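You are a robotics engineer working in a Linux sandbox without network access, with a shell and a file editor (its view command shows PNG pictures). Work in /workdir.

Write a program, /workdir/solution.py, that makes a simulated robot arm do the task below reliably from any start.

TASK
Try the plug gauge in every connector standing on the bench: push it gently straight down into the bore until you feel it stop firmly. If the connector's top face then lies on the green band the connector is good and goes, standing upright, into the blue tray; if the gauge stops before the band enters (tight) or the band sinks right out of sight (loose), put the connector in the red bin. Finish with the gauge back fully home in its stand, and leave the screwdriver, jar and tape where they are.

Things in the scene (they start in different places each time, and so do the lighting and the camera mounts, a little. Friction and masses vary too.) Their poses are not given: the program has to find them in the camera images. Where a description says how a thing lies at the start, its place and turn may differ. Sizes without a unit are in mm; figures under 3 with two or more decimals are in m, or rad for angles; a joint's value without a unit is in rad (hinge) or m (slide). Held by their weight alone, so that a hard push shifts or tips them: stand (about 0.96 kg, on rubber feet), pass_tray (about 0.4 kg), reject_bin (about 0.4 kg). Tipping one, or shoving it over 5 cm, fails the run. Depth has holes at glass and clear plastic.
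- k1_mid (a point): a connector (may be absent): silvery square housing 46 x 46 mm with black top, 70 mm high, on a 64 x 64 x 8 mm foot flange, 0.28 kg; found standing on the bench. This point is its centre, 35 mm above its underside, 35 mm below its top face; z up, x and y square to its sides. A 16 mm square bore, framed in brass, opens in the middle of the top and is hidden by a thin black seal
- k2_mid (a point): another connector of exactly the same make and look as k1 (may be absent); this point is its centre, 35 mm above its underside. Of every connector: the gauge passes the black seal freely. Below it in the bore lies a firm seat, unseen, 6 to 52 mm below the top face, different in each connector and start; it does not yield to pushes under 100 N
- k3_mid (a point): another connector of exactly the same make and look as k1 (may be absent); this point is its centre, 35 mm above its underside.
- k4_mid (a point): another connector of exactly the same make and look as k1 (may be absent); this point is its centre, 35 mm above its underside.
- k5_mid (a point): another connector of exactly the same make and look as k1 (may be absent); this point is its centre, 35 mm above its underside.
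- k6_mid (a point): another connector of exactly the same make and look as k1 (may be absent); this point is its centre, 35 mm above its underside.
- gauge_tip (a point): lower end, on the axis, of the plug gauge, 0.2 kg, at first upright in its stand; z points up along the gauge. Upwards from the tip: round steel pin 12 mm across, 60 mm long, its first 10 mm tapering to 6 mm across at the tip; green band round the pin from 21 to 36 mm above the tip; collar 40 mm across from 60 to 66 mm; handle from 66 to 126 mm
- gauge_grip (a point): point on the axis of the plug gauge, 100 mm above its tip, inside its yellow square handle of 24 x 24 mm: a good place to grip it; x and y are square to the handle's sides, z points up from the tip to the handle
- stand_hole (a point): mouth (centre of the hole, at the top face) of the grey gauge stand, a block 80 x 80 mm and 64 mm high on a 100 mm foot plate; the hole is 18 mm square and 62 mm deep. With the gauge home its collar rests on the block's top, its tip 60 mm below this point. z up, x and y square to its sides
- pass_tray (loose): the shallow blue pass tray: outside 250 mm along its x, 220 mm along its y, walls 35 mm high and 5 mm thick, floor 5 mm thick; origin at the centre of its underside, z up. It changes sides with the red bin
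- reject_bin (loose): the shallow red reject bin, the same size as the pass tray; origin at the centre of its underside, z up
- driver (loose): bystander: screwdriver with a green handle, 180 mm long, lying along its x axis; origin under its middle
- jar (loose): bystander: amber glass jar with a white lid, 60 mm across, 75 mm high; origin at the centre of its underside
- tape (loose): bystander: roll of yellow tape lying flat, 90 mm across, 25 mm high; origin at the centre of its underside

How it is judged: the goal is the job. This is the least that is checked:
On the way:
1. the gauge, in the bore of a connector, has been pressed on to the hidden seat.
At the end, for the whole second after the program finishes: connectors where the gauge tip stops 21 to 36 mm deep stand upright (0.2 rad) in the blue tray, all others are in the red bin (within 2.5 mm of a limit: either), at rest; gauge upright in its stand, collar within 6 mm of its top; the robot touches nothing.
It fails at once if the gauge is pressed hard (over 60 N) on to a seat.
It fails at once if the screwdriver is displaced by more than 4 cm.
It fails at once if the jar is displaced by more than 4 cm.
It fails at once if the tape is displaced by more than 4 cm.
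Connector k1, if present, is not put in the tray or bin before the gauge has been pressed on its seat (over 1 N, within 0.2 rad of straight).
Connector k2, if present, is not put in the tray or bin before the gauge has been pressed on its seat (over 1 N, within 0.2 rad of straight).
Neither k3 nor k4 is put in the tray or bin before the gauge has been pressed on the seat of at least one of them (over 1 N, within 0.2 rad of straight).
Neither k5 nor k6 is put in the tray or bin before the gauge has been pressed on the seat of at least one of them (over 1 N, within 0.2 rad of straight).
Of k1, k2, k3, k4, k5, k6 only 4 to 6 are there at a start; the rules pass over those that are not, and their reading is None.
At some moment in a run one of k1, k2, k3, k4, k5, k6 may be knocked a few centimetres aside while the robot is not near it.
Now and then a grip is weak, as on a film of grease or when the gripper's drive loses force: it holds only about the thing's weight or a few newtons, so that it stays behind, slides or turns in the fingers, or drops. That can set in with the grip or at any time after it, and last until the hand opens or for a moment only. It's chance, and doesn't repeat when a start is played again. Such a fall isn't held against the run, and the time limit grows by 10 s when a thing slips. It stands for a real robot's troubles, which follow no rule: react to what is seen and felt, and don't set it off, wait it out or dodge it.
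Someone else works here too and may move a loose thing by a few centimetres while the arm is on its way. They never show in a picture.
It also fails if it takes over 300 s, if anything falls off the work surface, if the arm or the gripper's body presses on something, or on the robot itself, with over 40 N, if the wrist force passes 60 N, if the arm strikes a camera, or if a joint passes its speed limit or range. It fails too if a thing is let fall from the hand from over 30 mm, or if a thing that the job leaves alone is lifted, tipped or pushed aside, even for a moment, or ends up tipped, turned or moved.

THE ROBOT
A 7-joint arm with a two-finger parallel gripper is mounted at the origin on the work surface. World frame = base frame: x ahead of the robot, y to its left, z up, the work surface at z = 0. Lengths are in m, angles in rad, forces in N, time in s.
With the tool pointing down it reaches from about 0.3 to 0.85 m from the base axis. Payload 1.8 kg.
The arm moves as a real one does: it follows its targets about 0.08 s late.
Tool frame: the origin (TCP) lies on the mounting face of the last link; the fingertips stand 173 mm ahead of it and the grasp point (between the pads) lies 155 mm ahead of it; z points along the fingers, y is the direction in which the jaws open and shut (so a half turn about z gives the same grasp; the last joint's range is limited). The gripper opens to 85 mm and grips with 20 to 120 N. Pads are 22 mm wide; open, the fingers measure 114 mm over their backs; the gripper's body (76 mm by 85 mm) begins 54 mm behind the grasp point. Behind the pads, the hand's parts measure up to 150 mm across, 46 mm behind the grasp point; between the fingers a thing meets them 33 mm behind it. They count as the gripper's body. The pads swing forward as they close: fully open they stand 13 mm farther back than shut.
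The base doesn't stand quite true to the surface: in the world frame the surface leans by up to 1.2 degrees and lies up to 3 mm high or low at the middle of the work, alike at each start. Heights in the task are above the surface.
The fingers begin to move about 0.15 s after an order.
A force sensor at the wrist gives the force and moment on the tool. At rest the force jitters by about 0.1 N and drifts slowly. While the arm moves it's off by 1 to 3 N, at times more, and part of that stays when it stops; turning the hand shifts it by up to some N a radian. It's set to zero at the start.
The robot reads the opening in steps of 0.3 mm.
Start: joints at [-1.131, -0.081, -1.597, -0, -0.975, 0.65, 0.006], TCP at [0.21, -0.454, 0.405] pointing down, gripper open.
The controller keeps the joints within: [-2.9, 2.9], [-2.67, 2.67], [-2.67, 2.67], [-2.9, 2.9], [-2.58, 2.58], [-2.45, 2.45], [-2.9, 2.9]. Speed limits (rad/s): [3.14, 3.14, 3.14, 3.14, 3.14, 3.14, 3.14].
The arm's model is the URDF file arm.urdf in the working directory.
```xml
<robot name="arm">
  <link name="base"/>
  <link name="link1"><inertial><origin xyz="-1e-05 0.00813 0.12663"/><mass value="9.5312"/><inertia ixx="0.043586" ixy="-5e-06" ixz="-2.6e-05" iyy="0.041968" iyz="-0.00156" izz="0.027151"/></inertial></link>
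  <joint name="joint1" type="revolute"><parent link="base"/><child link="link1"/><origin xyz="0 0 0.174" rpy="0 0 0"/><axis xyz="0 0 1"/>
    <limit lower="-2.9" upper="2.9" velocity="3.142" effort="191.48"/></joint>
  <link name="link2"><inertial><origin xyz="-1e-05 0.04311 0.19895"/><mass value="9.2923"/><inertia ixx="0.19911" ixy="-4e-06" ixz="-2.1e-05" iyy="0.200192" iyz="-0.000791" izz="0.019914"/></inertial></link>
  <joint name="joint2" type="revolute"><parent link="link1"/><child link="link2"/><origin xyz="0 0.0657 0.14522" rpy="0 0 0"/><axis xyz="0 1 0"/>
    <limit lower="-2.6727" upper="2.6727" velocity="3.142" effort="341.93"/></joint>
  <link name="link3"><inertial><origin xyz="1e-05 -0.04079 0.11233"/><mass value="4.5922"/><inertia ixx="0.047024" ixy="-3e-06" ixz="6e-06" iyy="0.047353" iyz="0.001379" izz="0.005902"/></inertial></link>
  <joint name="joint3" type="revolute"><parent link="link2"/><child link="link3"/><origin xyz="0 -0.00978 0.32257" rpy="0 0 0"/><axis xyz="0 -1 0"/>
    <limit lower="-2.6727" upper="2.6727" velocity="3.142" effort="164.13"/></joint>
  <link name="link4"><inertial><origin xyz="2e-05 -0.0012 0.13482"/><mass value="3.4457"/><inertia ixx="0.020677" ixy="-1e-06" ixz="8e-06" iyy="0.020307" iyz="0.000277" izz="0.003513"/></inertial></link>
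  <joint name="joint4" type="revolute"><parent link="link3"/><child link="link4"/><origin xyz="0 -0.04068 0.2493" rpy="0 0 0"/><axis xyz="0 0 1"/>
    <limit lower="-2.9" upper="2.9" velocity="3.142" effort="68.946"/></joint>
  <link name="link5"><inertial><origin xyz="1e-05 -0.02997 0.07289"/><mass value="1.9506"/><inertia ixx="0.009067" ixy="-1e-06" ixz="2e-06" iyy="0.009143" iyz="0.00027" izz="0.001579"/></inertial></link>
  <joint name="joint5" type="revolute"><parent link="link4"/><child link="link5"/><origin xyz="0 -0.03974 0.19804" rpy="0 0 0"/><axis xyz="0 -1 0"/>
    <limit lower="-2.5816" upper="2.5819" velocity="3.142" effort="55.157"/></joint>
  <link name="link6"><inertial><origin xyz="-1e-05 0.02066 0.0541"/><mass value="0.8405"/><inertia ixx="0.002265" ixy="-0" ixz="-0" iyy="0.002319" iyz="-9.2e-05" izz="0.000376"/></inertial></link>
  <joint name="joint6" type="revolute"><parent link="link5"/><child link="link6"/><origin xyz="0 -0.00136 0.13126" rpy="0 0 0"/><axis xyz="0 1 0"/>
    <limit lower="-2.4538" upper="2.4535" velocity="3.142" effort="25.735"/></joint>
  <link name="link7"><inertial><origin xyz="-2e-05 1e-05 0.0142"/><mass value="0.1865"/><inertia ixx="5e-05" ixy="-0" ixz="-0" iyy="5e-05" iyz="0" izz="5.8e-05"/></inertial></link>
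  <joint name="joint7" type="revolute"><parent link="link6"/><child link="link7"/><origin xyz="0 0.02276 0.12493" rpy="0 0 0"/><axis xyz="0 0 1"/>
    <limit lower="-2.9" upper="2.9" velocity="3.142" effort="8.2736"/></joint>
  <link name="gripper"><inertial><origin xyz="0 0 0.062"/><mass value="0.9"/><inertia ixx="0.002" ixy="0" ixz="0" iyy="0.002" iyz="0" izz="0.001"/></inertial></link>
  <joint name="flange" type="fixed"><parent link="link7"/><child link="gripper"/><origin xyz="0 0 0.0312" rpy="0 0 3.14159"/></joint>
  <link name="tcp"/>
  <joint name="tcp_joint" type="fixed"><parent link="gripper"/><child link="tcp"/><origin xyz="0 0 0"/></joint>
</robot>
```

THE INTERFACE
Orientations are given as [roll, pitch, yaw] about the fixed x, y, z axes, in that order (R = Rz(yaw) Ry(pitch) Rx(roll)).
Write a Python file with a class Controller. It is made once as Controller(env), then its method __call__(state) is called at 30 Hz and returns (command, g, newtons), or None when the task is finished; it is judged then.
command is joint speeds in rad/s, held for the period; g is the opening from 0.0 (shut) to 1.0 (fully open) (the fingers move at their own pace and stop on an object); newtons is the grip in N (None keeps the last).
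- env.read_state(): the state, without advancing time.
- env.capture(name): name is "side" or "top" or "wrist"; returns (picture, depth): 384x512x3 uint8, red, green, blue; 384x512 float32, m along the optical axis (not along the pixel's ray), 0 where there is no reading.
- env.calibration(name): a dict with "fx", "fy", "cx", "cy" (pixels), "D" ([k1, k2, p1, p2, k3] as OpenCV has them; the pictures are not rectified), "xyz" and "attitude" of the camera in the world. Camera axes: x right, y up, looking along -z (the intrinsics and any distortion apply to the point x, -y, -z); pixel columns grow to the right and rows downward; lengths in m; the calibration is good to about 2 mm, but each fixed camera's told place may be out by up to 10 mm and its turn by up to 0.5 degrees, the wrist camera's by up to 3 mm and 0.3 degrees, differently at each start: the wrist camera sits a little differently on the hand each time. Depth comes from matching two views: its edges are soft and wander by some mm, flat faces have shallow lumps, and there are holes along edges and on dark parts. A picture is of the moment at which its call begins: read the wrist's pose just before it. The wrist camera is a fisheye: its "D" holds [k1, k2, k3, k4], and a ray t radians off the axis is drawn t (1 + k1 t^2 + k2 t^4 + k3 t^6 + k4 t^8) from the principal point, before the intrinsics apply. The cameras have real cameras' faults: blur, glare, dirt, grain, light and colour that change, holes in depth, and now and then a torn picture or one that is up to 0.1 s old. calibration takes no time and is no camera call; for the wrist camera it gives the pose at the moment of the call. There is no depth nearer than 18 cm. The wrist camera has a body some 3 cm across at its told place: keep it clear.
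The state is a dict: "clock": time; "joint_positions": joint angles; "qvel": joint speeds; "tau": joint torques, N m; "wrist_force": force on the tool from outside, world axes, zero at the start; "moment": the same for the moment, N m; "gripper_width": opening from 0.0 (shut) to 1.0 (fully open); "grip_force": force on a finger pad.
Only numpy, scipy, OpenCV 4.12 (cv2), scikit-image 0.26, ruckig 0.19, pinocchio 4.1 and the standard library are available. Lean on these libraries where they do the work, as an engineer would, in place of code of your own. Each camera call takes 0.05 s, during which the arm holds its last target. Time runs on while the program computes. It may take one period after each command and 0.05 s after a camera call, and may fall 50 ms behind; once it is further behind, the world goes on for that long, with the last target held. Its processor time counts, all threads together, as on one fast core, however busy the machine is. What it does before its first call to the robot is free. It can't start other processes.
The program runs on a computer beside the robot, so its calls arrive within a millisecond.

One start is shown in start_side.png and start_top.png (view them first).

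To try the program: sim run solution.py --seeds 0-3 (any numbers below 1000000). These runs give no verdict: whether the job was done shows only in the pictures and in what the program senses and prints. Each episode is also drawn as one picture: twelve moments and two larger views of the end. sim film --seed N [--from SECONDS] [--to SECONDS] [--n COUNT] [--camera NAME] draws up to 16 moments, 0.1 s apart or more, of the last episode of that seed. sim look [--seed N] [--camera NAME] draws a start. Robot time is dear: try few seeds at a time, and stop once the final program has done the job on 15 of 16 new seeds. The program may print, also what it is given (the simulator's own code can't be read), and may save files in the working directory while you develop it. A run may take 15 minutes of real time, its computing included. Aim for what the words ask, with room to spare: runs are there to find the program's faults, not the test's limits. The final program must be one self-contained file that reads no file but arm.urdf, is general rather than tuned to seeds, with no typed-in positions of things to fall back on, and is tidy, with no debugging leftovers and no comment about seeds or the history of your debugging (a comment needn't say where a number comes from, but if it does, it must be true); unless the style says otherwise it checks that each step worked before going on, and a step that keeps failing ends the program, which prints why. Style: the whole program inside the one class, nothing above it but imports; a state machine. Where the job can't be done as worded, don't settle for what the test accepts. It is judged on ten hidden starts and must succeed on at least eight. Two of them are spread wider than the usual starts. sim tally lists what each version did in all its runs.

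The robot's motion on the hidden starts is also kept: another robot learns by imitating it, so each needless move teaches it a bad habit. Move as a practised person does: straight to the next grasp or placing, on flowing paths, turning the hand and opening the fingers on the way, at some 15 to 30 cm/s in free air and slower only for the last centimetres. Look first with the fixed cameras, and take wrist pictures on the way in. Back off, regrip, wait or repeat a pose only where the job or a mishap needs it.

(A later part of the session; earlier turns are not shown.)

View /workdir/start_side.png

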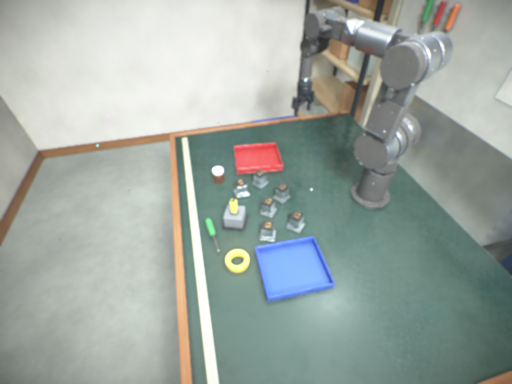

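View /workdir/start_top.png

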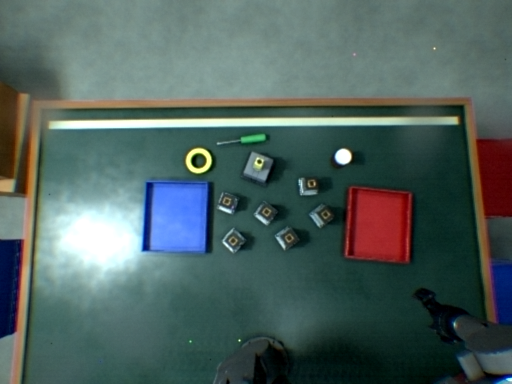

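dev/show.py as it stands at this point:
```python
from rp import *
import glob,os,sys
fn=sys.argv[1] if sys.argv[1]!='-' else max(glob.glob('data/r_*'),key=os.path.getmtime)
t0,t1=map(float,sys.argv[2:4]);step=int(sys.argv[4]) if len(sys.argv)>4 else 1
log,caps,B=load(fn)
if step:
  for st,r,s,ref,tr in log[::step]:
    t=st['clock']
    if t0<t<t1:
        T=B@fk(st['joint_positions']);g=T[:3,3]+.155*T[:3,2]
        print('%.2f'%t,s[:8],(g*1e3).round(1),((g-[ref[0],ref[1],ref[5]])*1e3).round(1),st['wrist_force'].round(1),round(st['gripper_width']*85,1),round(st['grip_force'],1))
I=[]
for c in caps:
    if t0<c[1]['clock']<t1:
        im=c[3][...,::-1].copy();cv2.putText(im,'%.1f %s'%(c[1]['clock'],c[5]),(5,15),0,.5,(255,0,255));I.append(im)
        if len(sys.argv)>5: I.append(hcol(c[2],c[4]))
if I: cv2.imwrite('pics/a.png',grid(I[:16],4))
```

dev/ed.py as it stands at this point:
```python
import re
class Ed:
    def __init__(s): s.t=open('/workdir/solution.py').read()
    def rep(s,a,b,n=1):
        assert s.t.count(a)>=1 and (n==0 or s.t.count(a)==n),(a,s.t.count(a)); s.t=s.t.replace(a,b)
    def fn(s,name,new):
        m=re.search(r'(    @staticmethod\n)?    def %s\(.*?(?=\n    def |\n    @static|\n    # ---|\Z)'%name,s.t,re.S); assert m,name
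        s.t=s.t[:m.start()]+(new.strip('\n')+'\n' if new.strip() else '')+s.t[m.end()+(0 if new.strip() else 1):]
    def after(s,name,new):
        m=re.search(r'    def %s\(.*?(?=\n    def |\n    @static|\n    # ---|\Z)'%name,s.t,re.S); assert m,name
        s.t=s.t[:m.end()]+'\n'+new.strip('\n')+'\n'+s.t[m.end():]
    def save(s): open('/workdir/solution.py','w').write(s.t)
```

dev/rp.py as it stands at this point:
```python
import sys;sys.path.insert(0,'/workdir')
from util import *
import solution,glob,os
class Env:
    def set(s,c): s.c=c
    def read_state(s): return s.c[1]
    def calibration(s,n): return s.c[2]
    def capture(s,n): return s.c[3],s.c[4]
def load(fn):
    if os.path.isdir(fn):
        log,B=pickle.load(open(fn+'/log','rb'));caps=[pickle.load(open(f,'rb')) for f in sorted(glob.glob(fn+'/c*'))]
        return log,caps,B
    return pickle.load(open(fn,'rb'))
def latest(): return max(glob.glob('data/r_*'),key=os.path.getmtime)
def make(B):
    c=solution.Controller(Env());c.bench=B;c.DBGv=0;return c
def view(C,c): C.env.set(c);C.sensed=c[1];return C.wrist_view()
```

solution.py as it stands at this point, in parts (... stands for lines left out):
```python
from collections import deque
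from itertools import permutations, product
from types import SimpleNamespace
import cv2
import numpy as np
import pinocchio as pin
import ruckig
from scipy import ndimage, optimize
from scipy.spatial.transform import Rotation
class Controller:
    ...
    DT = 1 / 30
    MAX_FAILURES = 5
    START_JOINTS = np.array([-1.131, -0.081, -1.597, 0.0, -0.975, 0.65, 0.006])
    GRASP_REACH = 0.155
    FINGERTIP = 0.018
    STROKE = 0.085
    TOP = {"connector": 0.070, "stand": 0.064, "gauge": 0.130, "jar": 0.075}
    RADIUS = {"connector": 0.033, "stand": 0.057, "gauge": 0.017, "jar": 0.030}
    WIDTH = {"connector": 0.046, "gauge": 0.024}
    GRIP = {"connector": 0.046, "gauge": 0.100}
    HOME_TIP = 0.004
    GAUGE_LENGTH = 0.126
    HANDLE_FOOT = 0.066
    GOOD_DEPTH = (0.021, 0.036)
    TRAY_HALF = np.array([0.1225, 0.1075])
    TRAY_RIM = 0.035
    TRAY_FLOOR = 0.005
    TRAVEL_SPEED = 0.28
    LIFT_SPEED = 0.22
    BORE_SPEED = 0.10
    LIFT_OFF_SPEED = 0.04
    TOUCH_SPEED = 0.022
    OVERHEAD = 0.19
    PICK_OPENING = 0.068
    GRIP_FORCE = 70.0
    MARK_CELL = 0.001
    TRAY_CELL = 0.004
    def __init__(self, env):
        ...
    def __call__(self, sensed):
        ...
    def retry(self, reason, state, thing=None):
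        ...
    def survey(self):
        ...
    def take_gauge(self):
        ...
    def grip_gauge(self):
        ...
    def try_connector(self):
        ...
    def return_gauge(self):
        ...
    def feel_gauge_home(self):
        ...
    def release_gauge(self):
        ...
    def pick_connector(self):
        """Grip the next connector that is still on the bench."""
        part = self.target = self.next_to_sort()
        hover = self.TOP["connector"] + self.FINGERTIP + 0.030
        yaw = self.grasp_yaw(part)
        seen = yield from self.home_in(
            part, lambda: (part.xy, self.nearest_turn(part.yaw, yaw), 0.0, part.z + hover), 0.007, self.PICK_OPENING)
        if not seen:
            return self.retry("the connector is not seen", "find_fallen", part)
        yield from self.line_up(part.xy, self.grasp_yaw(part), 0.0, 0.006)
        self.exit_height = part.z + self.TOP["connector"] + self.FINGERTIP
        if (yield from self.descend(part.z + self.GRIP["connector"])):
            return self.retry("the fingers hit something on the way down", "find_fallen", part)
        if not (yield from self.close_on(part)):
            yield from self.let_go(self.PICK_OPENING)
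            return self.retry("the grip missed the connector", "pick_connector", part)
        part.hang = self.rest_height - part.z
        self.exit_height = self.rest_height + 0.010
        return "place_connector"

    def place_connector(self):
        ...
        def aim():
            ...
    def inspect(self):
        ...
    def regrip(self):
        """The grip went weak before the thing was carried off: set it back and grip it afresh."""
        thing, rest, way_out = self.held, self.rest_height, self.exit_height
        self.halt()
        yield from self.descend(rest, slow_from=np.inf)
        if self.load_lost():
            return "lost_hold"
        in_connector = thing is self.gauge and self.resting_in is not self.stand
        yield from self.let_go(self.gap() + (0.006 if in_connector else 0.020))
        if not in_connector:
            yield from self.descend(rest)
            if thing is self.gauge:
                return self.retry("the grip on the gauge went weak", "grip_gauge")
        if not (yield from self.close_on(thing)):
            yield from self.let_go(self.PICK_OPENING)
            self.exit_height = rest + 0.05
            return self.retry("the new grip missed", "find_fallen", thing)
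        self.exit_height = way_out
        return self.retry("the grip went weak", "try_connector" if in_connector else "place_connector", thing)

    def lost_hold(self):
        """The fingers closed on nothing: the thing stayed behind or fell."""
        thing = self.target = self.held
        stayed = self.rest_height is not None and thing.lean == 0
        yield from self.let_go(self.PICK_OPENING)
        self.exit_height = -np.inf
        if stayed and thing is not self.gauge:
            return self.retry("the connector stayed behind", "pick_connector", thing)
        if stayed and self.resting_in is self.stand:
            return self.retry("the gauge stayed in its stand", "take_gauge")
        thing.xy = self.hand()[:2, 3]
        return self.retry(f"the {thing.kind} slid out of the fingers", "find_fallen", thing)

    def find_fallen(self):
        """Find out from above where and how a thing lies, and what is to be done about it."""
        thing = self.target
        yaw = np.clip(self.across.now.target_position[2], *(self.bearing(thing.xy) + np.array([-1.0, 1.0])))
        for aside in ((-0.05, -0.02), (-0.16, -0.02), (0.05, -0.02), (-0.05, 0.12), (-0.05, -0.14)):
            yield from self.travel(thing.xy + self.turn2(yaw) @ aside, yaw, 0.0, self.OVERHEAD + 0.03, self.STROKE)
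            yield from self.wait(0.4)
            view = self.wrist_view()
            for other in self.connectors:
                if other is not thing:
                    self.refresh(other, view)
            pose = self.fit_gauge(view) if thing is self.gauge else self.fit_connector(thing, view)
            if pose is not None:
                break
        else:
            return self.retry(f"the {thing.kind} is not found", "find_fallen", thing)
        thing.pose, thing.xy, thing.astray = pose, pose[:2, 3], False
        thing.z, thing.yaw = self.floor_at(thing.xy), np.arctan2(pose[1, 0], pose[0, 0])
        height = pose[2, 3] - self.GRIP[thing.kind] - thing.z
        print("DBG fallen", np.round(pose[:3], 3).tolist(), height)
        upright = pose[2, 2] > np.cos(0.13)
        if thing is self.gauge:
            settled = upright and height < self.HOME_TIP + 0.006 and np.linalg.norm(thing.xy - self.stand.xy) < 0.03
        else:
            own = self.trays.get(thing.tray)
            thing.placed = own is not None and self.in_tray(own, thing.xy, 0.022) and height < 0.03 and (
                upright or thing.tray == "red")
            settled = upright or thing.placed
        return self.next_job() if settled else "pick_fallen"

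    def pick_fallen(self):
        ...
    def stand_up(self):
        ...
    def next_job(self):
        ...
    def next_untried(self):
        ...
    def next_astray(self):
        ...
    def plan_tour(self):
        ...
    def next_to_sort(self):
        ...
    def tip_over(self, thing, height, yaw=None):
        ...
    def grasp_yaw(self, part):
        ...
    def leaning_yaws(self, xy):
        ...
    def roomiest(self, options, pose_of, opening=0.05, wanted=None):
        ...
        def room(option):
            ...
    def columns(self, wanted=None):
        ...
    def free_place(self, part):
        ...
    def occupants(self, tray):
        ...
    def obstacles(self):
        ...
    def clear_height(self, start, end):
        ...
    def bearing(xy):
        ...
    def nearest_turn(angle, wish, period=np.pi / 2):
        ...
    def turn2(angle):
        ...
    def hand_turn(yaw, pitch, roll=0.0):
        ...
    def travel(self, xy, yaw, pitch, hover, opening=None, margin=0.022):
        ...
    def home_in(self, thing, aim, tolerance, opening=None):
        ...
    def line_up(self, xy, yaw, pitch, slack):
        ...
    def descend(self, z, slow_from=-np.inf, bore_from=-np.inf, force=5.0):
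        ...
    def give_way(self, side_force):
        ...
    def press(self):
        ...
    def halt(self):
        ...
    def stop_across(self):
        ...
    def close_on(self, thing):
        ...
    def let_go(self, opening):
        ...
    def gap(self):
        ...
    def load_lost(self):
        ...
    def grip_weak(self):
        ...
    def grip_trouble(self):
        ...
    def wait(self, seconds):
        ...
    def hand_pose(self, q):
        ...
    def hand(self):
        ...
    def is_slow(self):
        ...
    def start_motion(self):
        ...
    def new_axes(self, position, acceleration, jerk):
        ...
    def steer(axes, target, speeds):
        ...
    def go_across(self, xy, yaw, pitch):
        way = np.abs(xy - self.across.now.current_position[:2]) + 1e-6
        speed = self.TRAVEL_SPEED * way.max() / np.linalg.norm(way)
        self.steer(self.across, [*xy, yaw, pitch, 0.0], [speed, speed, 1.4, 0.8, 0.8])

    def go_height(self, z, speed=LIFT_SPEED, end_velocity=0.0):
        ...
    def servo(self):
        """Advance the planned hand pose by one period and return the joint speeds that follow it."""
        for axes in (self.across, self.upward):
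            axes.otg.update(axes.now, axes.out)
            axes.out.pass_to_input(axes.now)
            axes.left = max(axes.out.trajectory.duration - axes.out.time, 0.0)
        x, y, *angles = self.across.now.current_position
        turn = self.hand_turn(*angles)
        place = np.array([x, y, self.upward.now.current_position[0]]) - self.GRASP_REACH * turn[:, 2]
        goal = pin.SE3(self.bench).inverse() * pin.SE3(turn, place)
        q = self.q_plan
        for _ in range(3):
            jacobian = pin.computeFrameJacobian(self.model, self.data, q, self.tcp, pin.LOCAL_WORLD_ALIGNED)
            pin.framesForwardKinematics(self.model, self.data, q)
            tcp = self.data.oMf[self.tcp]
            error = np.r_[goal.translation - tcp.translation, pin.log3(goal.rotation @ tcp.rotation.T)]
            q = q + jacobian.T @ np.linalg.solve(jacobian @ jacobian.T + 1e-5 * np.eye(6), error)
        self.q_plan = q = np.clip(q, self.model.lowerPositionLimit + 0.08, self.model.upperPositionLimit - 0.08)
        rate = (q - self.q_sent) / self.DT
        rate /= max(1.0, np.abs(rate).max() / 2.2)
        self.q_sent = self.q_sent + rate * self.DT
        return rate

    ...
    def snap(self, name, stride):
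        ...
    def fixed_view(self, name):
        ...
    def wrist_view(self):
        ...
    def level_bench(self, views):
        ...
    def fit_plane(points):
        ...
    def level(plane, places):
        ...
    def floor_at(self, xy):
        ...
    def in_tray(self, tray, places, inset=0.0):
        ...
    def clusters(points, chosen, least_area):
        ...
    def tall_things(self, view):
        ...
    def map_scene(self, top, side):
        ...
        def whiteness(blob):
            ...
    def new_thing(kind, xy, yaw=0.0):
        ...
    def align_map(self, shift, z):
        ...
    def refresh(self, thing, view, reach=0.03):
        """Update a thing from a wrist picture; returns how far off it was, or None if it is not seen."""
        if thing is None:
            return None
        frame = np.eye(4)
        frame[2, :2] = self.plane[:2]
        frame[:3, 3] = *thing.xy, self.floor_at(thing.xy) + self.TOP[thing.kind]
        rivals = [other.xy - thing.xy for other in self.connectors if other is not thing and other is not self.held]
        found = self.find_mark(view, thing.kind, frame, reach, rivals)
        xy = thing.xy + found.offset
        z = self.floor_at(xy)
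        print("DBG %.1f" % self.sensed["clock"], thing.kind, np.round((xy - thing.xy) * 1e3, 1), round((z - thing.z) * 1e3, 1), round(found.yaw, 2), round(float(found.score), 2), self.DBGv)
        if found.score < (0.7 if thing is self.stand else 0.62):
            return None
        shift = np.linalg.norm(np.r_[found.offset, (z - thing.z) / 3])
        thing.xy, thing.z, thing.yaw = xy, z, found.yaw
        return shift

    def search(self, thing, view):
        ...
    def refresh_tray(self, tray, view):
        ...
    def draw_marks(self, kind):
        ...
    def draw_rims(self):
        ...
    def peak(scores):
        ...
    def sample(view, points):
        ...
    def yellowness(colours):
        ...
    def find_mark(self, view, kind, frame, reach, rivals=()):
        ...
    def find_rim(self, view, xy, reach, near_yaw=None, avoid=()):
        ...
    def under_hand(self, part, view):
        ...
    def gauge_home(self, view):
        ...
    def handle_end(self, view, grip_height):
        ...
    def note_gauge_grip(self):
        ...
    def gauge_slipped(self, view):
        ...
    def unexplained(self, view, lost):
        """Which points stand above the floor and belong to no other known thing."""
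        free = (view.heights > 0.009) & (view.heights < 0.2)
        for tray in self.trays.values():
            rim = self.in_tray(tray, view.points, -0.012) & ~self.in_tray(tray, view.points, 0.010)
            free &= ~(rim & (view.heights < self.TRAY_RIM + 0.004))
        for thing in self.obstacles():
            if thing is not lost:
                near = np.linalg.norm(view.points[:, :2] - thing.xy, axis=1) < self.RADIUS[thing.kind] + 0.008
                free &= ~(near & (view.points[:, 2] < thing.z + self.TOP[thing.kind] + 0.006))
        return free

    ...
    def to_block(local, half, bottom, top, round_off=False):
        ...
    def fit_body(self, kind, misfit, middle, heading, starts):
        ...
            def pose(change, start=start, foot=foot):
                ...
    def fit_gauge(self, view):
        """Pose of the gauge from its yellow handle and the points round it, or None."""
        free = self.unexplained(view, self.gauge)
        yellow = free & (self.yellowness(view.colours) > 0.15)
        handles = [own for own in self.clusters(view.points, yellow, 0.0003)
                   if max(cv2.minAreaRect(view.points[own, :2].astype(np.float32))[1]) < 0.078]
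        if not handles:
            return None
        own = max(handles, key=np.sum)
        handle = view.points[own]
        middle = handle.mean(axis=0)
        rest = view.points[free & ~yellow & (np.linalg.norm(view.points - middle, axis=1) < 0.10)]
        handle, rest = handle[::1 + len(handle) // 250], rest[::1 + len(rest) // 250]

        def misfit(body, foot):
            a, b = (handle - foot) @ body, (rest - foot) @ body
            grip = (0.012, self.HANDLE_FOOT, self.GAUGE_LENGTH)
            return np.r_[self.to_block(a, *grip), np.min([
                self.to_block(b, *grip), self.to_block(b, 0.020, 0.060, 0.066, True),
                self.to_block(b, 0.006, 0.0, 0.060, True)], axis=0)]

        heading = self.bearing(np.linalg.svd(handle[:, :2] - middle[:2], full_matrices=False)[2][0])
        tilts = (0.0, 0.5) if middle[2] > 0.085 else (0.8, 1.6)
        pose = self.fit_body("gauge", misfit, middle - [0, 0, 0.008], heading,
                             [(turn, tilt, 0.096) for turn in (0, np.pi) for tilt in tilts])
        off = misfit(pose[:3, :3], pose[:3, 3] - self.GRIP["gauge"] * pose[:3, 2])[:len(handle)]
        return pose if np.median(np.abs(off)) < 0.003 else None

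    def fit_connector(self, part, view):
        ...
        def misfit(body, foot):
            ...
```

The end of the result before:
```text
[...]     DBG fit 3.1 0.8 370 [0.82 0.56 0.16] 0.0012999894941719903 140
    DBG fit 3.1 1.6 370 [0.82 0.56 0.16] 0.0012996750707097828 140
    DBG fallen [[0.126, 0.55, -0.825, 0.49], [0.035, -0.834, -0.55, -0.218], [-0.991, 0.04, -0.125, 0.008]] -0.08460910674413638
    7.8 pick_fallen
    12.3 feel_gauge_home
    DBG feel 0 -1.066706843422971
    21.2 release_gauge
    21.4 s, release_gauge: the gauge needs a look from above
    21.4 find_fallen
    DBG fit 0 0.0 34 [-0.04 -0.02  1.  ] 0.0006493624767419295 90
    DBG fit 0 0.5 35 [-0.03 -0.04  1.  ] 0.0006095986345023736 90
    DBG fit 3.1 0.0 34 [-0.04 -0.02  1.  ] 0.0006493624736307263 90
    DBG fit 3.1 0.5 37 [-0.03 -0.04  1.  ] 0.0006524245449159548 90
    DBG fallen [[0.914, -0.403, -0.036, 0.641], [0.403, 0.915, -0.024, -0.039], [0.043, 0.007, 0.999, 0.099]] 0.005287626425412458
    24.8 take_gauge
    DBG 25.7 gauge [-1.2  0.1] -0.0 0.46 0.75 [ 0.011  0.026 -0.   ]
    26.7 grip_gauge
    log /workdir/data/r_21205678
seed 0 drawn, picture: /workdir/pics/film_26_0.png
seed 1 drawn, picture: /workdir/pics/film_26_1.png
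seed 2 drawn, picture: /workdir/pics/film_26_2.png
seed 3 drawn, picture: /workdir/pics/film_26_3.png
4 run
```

```bash
cd /workdir; sim film --seed 0 --from 5.5 --to 8.5 --n 8; sim film --seed 2 --from 6 --to 24 --n 16; python dev/show.py data/r_21206178 12 23 15
```

```text
picture: /workdir/pics/part_1_0.png
picture: /workdir/pics/part_2_2.png
12.46 pick_fal [727.1 189.9  30.3] [-0.3 -0.2  2.2] [-0.6  1.   0.4] 49.9 0.0
12.96 pick_fal [726.6 190.2  24.1] [-0.8  0.2 -0.3] [-1.4  1.5 -0.3] 44.1 0.0
13.46 feel_gau [727.  190.3  24.5] [ -0.4   0.2 -11. ] [-1.9  1.3  1.8] 22.5 70.1
13.96 feel_gau [727.4 188.4  74.9] [ -0.   -1.6 -10.9] [-1.8  2.3 -2.1] 22.5 69.6
14.46 feel_gau [727.3 189.2 125.8] [ -0.1  -0.9 -10.5] [-1.8  2.1 -2.6] 22.5 69.6
14.96 feel_gau [726.8 190.5 206.5] [  2.    7.3 -16.1] [-2.3  0.8 -1.3] 22.5 69.6
15.46 feel_gau [719.6 152.1 240.6] [ 2.6 10.4  5.6] [-1.6  1.6 -1.9] 22.5 69.6
15.96 feel_gau [709.3 109.9 242.6] [0.2 9.9 7.6] [ 0.4  1.5 -0.9] 22.5 69.6
16.46 feel_gau [700.4  65.5 240.7] [-0.8  7.2  5.7] [-1.6  0.9 -2. ] 22.5 69.6
16.96 feel_gau [690.6   7.3 224. ] [ -2.8  -9.3 -11. ] [-0.2  1.5 -0.7] 22.5 69.6
17.46 feel_gau [684.6 -25.7 215.8] [ -2.5 -15.8  -5.5] [-0.7  0.1 -2.2] 22.5 69.7
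17.96 feel_gau [688.7  -8.6 215.5] [ 1.7  1.3 17.4] [-0.9  1.9 -0.2] 22.5 69.7
18.46 feel_gau [686.6  -9.7 185.2] [-0.4  0.2 -0.9] [-1.4  1.2 -1.7] 22.5 69.7
18.96 feel_gau [687.   -9.9 178.1] [-0.  -0.   3.1] [-0.8  1.8 -1.4] 22.5 69.7
19.46 feel_gau [687.1  -9.8 166.5] [-0.   0.   2.6] [-0.5  1.5 -1.7] 22.5 69.7
19.96 feel_gau [687.1  -9.9 155.4] [-0.   0.   2.6] [-0.6  1.8 -1.7] 22.5 69.7
20.46 feel_gau [687.1  -9.9 144.3] [-0.   0.   2.6] [-0.8  1.6 -1.2] 22.5 69.7
20.96 feel_gau [687.1  -9.9 133.2] [-0.   0.   2.6] [-0.5  1.1 -1.3] 22.5 69.7
21.46 feel_gau [687.1  -9.9 122.1] [-0.   0.   2.6] [-0.9  1.3 -1.3] 22.5 69.7
21.96 feel_gau [687.1  -9.8 111. ] [0.  0.  2.6] [-0.8  0.9 -1.3] 22.5 69.7
22.46 feel_gau [687.3 -10.3 102.1] [ 0.3 -0.4  4.9] [-1.8  1.4  2.5] 22.5 69.9
22.96 find_fal [688.2  -9.1 103.7] [ 1.1  0.7 -9.7] [-1.5  1.8 -0.5] 49.9 0.0
```

View /workdir/pics/part_1_0.png

View /workdir/pics/part_2_2.png

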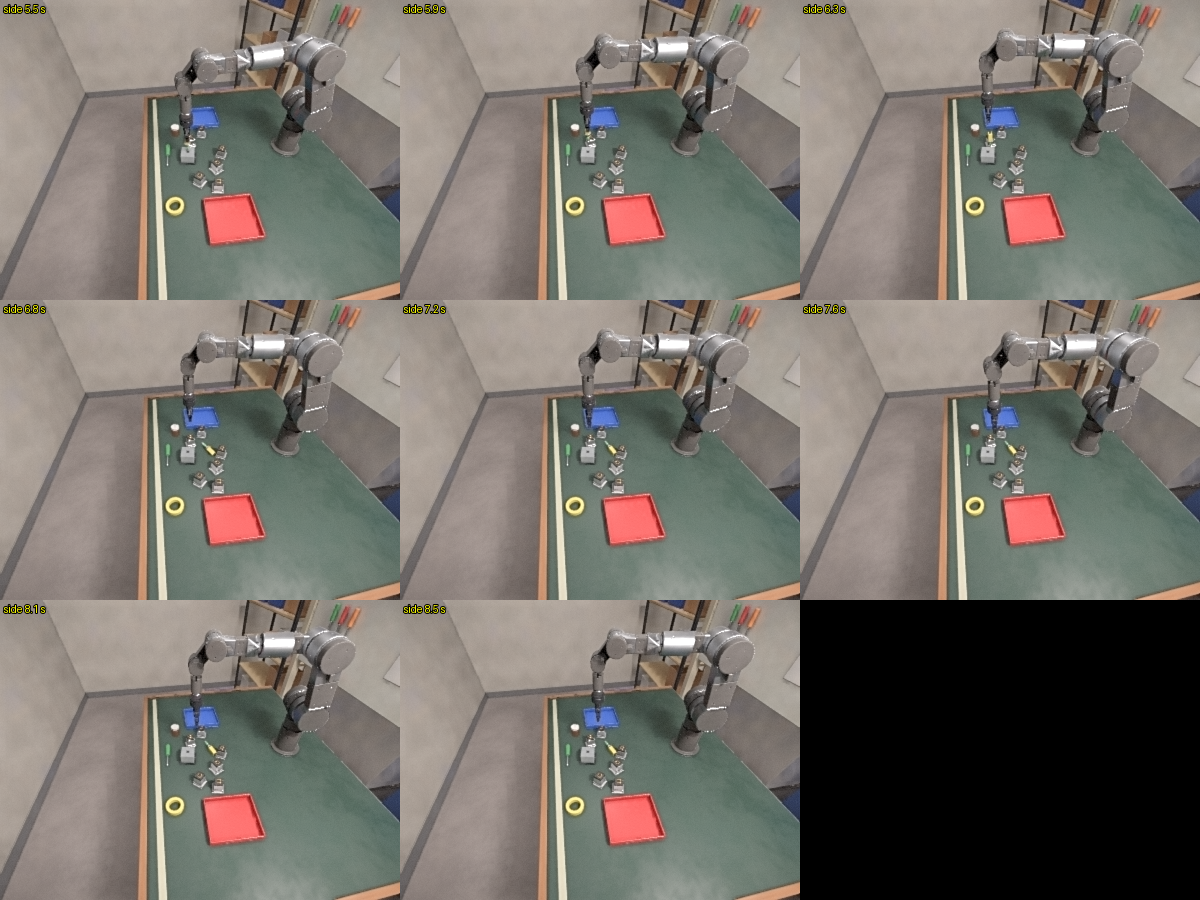

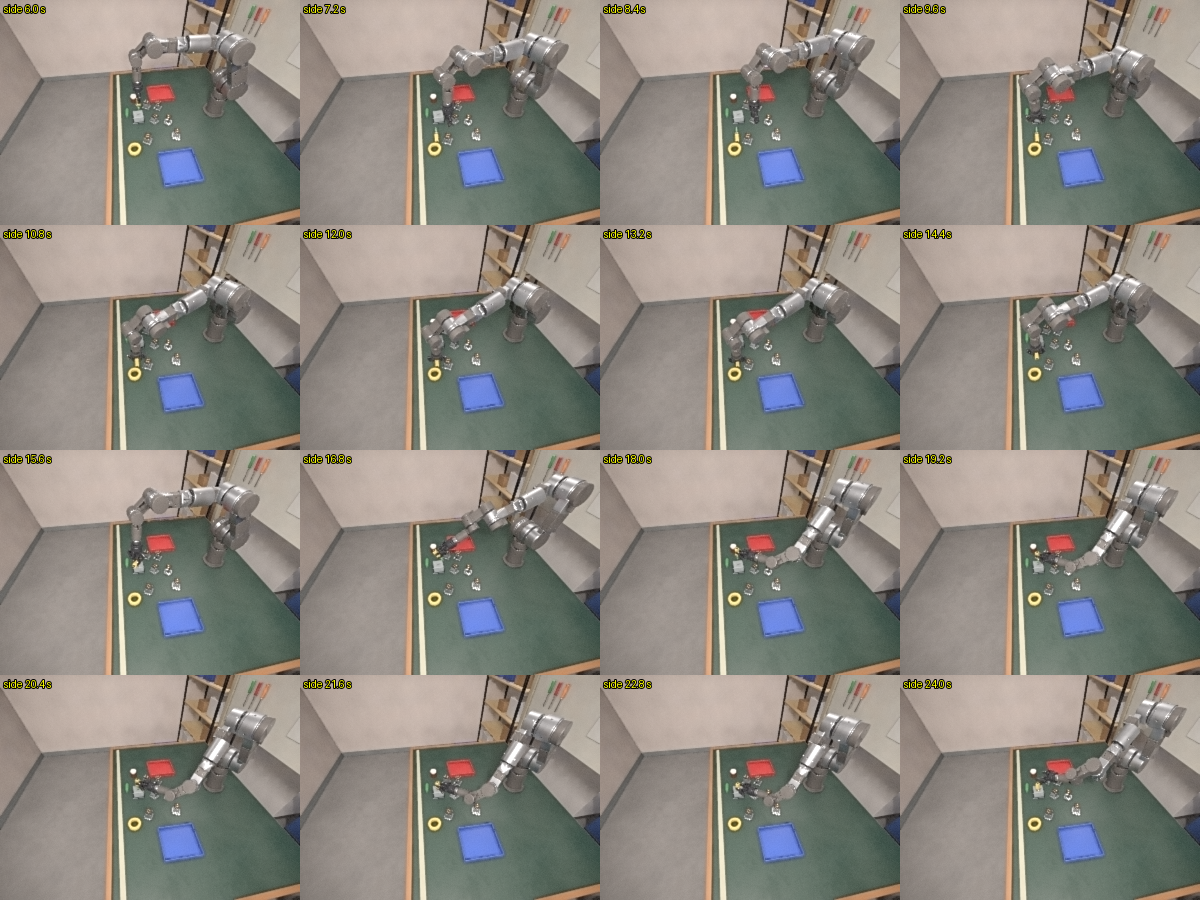

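```bash
cd /workdir; cat > dev/e7.py <<'E'
from ed import *
e=Ed()
e.rep('''        for _ in range(3):
            jacobian''','''        for i in range(4):
            jacobian''')
e.rep('''            q = q + jacobian.T @ np.linalg.solve(jacobian @ jacobian.T + 1e-5 * np.eye(6), error)
''','''            inverse = jacobian.T @ np.linalg.inv(jacobian @ jacobian.T + 2e-4 * np.eye(6))
            step = inverse @ error
            if i == 0:
                # While the hand moves, the spare joint eases the wrist back towards its starting shape.
                drift = 1.5 * np.linalg.norm(step) * (self.START_JOINTS - q) * [0, 0, 0, 1, 1, 1, 0]
                step += drift - inverse @ jacobian @ drift
            q = q + step / max(1.0, np.abs(step).max() / 0.05)
''')
e.rep('np.abs(rate).max() / 2.2','np.abs(rate).max() / 1.9')
e.rep('''        way = np.abs(xy - self.across''','''        xy = xy * np.clip(np.linalg.norm(xy), *self.REACH) / np.linalg.norm(xy)
        way = np.abs(xy - self.across''')
e.rep('    STROKE =','    REACH = (0.28, 0.87)\n    STROKE =')
e.rep('''        free = (view.heights > 0.009) & (view.heights < 0.2)
''','''        free = (view.heights > 0.009) & (view.heights < 0.2) & (np.linalg.norm(view.points[:, :2], axis=1) < 0.9)
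''')
e.rep('''        handles = [own for own in self.clusters(view.points, yellow, 0.0003)
                   if max(cv2.minAreaRect(view.points[own, :2].astype(np.float32))[1]) < 0.078]
''','''        handles = []
        for own in self.clusters(view.points, yellow, 0.0005):
            width, length = sorted(cv2.minAreaRect(view.points[own, :2].astype(np.float32))[1])
            top = np.percentile(view.heights[own], 90)
            if 0.016 < width < 0.045 and length < 0.078 and top > 0.02 and (length > 0.048 or top > 0.09):
                handles.append(own)
''')
e.rep('''        upright = pose[2, 2] > np.cos(0.13)
        if thing is self.gauge:
            settled = upright and height''','''        if thing is self.gauge:
            settled = pose[2, 2] > np.cos(0.2) and height''')
e.rep('''            own = self.trays.get(thing.tray)
''','''            own, upright = self.trays.get(thing.tray), pose[2, 2] > np.cos(0.15)
''')
e.rep('found.score < (0.7 if thing is self.stand else 0.62)','found.score < {"stand": 0.7, "connector": 0.6, "gauge": 0.52}[thing.kind]')
e.rep('''        yield from self.let_go(self.PICK_OPENING)
        self.exit_height = -np.inf
''','''        self.go_across(self.hand()[:2, 3], *self.across.now.current_position[2:4])
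        thing_xy = self.hand()[:2, 3]
        yield from self.let_go(self.PICK_OPENING)
        self.exit_height = -np.inf
''') if 0 else None
e.rep('''        stayed = self.rest_height is not None and thing.lean == 0
''','''        stayed, spot = self.rest_height is not None, self.hand()[:2, 3]
        self.go_across(spot, *self.across.now.current_position[2:4])
        self.go_height(self.upward.now.current_position[0] + 0.03)
''')
e.rep('        thing.xy = self.hand()[:2, 3]\n','        thing.xy = spot\n')
e.save()
E
python dev/e7.py; cat > dev/kin.py <<'E'
from rp import *
import io
def sim(seq):
    C=make(np.eye(4));C.sensed={'joint_positions':C.START_JOINTS.copy()};C.start_motion();mr=0;me=0;lo=9;ml=9
    for xy,yaw,p,z in seq:
        C.go_across(np.array(xy),yaw,p);C.go_height(z)
        while C.across.left>0 or C.upward.left>0:
            r=C.servo();mr=max(mr,abs(r).max());H=C.hand_pose(C.q_sent)
            me=max(me,np.linalg.norm(H[:3,3]-[*C.across.now.current_position[:2],C.upward.now.current_position[0]]))
            lo=min(lo,min(C.data.oMi[k].translation[2] for k in (4,5,6)));ml=min(ml,(C.model.upperPositionLimit-abs(C.q_sent)).min())
    return mr,me*1e3,lo,ml,C.q_sent
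for xy in [(.4,0),(.55,.2),(.72,-.1),(.5,-.48),(.35,.45),(.8,0)]: print(xy,sim([(xy,0,0,.05)]))
def f(r): return 'rate %.1f err %.0f low %.2f lim %.2f'%r[:4]+str(r[4].round(1))
print('stand')
for xy in [(.58,0),(.72,0.05),(.42,.1)]:
  for p,ys in [(1.0,[1.6,-1.6,2.1,-2.1]),(-1.0,[0,.7,1.4,-1.4]),(1.35,[1.6,2.1]),(-1.35,[0,.7,1.4])]:
    for y in ys:
        s=[((.55,.1),.5,0,.2),((.55,.1),.5,-.7*np.sign(p),.2),(xy,y,p,.22),(xy,y,p,.1 if xy[0]>.5 else .05),(xy,y,p,.2),((.55,0),0,0,.2)]
        print(xy,p,y,f(sim(s)))
print('pick')
for xy in [(.38,0),(.72,0)]:
  for p in (.7,-.7):
    for y in (0,.8,1.55): print(xy,p,y,f(sim([(xy,0,0,.2),(xy,y,p,.2),(xy,y,p,.025)])))
E
python dev/kin.py
```

```text
(0.4, 0) (np.float64(0.7587388505610559), np.float64(1.0850972811706952e-08), np.float64(0.3611297605338818), np.float64(0.4475433767066481), array([ 0.0078, -0.2369, -2.1557, -0.    , -0.789 ,  0.4338,  0.0078]))
(0.55, 0.2) (np.float64(0.7073441509834316), np.float64(8.2508600914818e-09), np.float64(0.36113000000000006), np.float64(0.5242899207487279), array([ 0.3541,  0.3092, -1.6086, -0.    , -0.6934,  0.5304,  0.3541]))
(0.72, -0.1) (np.float64(0.7386604483379378), np.float64(1.1907292670742226e-08), np.float64(0.36112986898760174), np.float64(0.8721269687511677), array([-0.1337,  0.7178, -1.0675, -0.    , -0.7233,  0.633 , -0.1337]))
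(0.5, -0.48) (np.float64(0.7907650074734818), np.float64(7.840600508391472e-09), np.float64(0.3611297544643147), np.float64(1.0619692422854232), array([-0.7605,  0.6206, -1.2007, -0.    , -0.7384,  0.5819, -0.7605]))
(0.35, 0.45) (np.float64(1.010540800649212), np.float64(7.665128610803284e-08), np.float64(0.3611300000000002), np.float64(0.17715088436336268), array([ 0.9152,  0.2578, -1.6756, -0.    , -0.6494,  0.5587,  0.9152]))
(0.8, 0) (np.float64(1.0047299284371625), np.float64(7.554192905554425e-08), np.float64(0.36112999997538836), np.float64(0.8440665173875685), array([ 0.0039,  0.9687, -0.7014, -0.    , -0.7263,  0.7453,  0.0039]))
stand
(0.58, 0) 1.0 1.6 rate 1.0 err 0 low 0.28 lim 0.44[ 0.   0.1 -1.5 -0.  -1.   0.5  0. ]
(0.58, 0) 1.0 -1.6 rate 1.9 err 0 low 0.25 lim 0.44[ 0.   0.1 -1.5 -0.  -1.   0.5  0. ]
(0.58, 0) 1.0 2.1 rate 1.2 err 0 low 0.28 lim 0.44[ 0.   0.1 -1.5 -0.  -1.   0.5  0. ]
(0.58, 0) 1.0 -2.1 rate 1.9 err 2 low 0.25 lim 0.44[ 0.   0.1 -1.5 -0.  -1.   0.5  0. ]
(0.58, 0) -1.0 0 rate 1.9 err 134 low 0.29 lim 0.08[ 0.   0.2 -1.4 -0.  -1.2  0.4  0. ]
(0.58, 0) -1.0 0.7 rate 1.9 err 1 low 0.25 lim 0.45[ 0.   0.1 -1.6 -0.  -0.8  0.7  0. ]
(0.58, 0) -1.0 1.4 rate 1.9 err 1 low 0.25 lim 0.68[ 0.   0.1 -1.5 -0.  -0.9  0.6  0. ]
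(0.58, 0) -1.0 -1.4 rate 1.9 err 2 low 0.28 lim 0.65[ 0.   0.1 -1.5 -0.  -0.9  0.6  0. ]
(0.58, 0) 1.35 1.6 rate 0.9 err 0 low 0.18 lim 0.44[ 0.   0.1 -1.5 -0.  -1.1  0.5  0. ]
(0.58, 0) 1.35 2.1 rate 1.2 err 0 low 0.18 lim 0.44[ 0.   0.1 -1.5 -0.  -1.   0.5  0. ]
(0.58, 0) -1.35 0 rate 1.9 err 598 low 0.29 lim 0.08[-2.8 -2.1 -1.8  2.8 -1.6  1.2  0.1]
(0.58, 0) -1.35 0.7 rate 1.9 err 1 low 0.16 lim 0.34[ 0.   0.1 -1.6 -0.  -0.8  0.7  0. ]
(0.58, 0) -1.35 1.4 rate 1.9 err 1 low 0.15 lim 0.54[ 0.   0.1 -1.6 -0.  -0.9  0.7  0. ]
(0.72, 0.05) 1.0 1.6 rate 1.5 err 0 low 0.28 lim 0.44[ 0.   0.1 -1.4 -0.  -1.1  0.4  0. ]
(0.72, 0.05) 1.0 -1.6 rate 1.9 err 1 low 0.25 lim 0.44[ 0.   0.1 -1.4 -0.  -1.1  0.4  0. ]
(0.72, 0.05) 1.0 2.1 rate 1.1 err 0 low 0.29 lim 0.44[ 0.   0.1 -1.5 -0.  -1.1  0.5  0. ]
(0.72, 0.05) 1.0 -2.1 rate 1.9 err 4 low 0.25 lim 0.44[ 0.   0.1 -1.5 -0.  -1.1  0.5  0. ]
(0.72, 0.05) -1.0 0 rate 1.9 err 60 low 0.29 lim 0.08[ 0.   0.1 -1.5 -0.  -0.9  0.6  0. ]
(0.72, 0.05) -1.0 0.7 rate 1.9 err 3 low 0.25 lim 0.78[ 0.   0.1 -1.5 -0.  -0.9  0.6  0. ]
(0.72, 0.05) -1.0 1.4 rate 1.9 err 5 low 0.25 lim 0.78[ 0.   0.1 -1.5 -0.  -0.9  0.6  0. ]
(0.72, 0.05) -1.0 -1.4 rate 1.9 err 7 low 0.28 lim 0.78[ 0.   0.1 -1.5 -0.  -0.9  0.6  0. ]
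(0.72, 0.05) 1.35 1.6 rate 1.5 err 0 low 0.19 lim 0.44[ 0.   0.2 -1.4 -0.  -1.2  0.4  0. ]
(0.72, 0.05) 1.35 2.1 rate 1.3 err 0 low 0.18 lim 0.44[ 0.   0.1 -1.5 -0.  -1.1  0.5  0. ]
(0.72, 0.05) -1.35 0 rate 1.9 err 111 low 0.17 lim 0.08[-0.1 -0.  -1.9  2.8 -0.4 -1.6 -2.8]
(0.72, 0.05) -1.35 0.7 rate 1.9 err 8 low 0.15 lim 0.44[ 0.   0.1 -1.6 -0.  -0.9  0.7  0. ]
(0.72, 0.05) -1.35 1.4 rate 1.9 err 2 low 0.15 lim 0.73[ 0.   0.1 -1.5 -0.  -0.9  0.6  0. ]
(0.42, 0.1) 1.0 1.6 rate 0.9 err 0 low 0.23 lim 0.44[ 0.   0.1 -1.5 -0.  -1.   0.5  0. ]
(0.42, 0.1) 1.0 -1.6 rate 1.9 err 1 low 0.21 lim 0.44[ 0.   0.1 -1.5 -0.  -1.   0.6  0. ]
(0.42, 0.1) 1.0 2.1 rate 1.0 err 0 low 0.23 lim 0.44[ 0.   0.1 -1.5 -0.  -1.   0.6  0. ]
(0.42, 0.1) 1.0 -2.1 rate 1.9 err 3 low 0.20 lim 0.19[ 0.   0.1 -1.5 -0.  -0.9  0.6  0. ]
(0.42, 0.1) -1.0 0 rate 1.9 err 314 low 0.29 lim 0.08[-2.8 -2.1 -1.8  2.8 -1.6  1.2  0.1]
(0.42, 0.1) -1.0 0.7 rate 1.9 err 170 low 0.27 lim 0.08[ 0.   0.1 -1.6 -0.  -0.8  0.7  0. ]
(0.42, 0.1) -1.0 1.4 rate 1.9 err 10 low 0.21 lim 0.47[ 0.   0.1 -1.6 -0.  -0.8  0.7  0. ]
(0.42, 0.1) -1.0 -1.4 rate 1.9 err 19 low 0.23 lim 0.38[ 0.   0.1 -1.6 -0.  -0.9  0.7  0. ]
(0.42, 0.1) 1.35 1.6 rate 0.8 err 0 low 0.13 lim 0.44[ 0.   0.1 -1.5 -0.  -1.   0.5  0. ]
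(0.42, 0.1) 1.35 2.1 rate 1.0 err 0 low 0.13 lim 0.44[ 0.   0.1 -1.5 -0.  -1.   0.5  0. ]
(0.42, 0.1) -1.35 0 rate 1.9 err 348 low 0.29 lim 0.08[-2.8 -2.1 -1.8  2.8 -1.6  1.2  0.1]
(0.42, 0.1) -1.35 0.7 rate 1.9 err 220 low 0.12 lim 0.08[ 0.   0.1 -1.6 -0.  -0.8  0.7  0. ]
(0.42, 0.1) -1.35 1.4 rate 1.9 err 4 low 0.11 lim 0.27[ 0.   0.1 -1.6 -0.  -0.8  0.7  0. ]
pick
(0.38, 0) 0.7 0 rate 0.9 err 0 low 0.26 lim 0.62[ 0.   0.5 -1.5  0.  -1.   0.8  0. ]
(0.38, 0) 0.7 0.8 rate 0.8 err 0 low 0.27 lim 0.62[ 0.3  0.4 -1.7 -0.3 -0.9  0.7 -0.4]
(0.38, 0) 0.7 1.55 rate 1.1 err 0 low 0.27 lim 0.61[ 0.6  0.1 -2.1 -0.6 -0.9  0.6 -0.7]
(0.38, 0) -0.7 0 rate 1.9 err 347 low 0.30 lim 0.08[-0.3 -2.6 -2.6  0.3 -2.2 -0.2 -0.1]
(0.38, 0) -0.7 0.8 rate 1.9 err 26 low 0.26 lim 0.08[-0.8 -0.5 -2.6  0.8 -0.7  0.4 -1.9]
(0.38, 0) -0.7 1.55 rate 1.9 err 2 low 0.25 lim 0.44[-0.6  0.1 -2.1  0.6 -0.8  0.6 -2.4]
(0.72, 0) 0.7 0 rate 1.9 err 23 low 0.26 lim 0.08[ 0.   1.6  0.   0.  -0.   2.2  0. ]
(0.72, 0) 0.7 0.8 rate 1.5 err 0 low 0.27 lim 0.76[ 0.2  1.5 -0.1 -0.4 -0.7  1.4 -0.7]
(0.72, 0) 0.7 1.55 rate 1.3 err 0 low 0.28 lim 0.94[ 0.4  1.  -0.9 -0.6 -1.   0.6 -1.1]
(0.72, 0) -0.7 0 rate 1.0 err 0 low 0.26 lim 0.76[ 0.   0.3 -1.9 -0.  -0.4 -0.2  0. ]
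(0.72, 0) -0.7 0.8 rate 1.9 err 0 low 0.25 lim 0.94[-0.4  0.5 -1.6  0.8 -0.7  0.2 -1.6]
(0.72, 0) -0.7 1.55 rate 1.9 err 0 low 0.25 lim 0.88[-0.4  0.9 -0.9  0.7 -0.9  0.7 -2. ]
```

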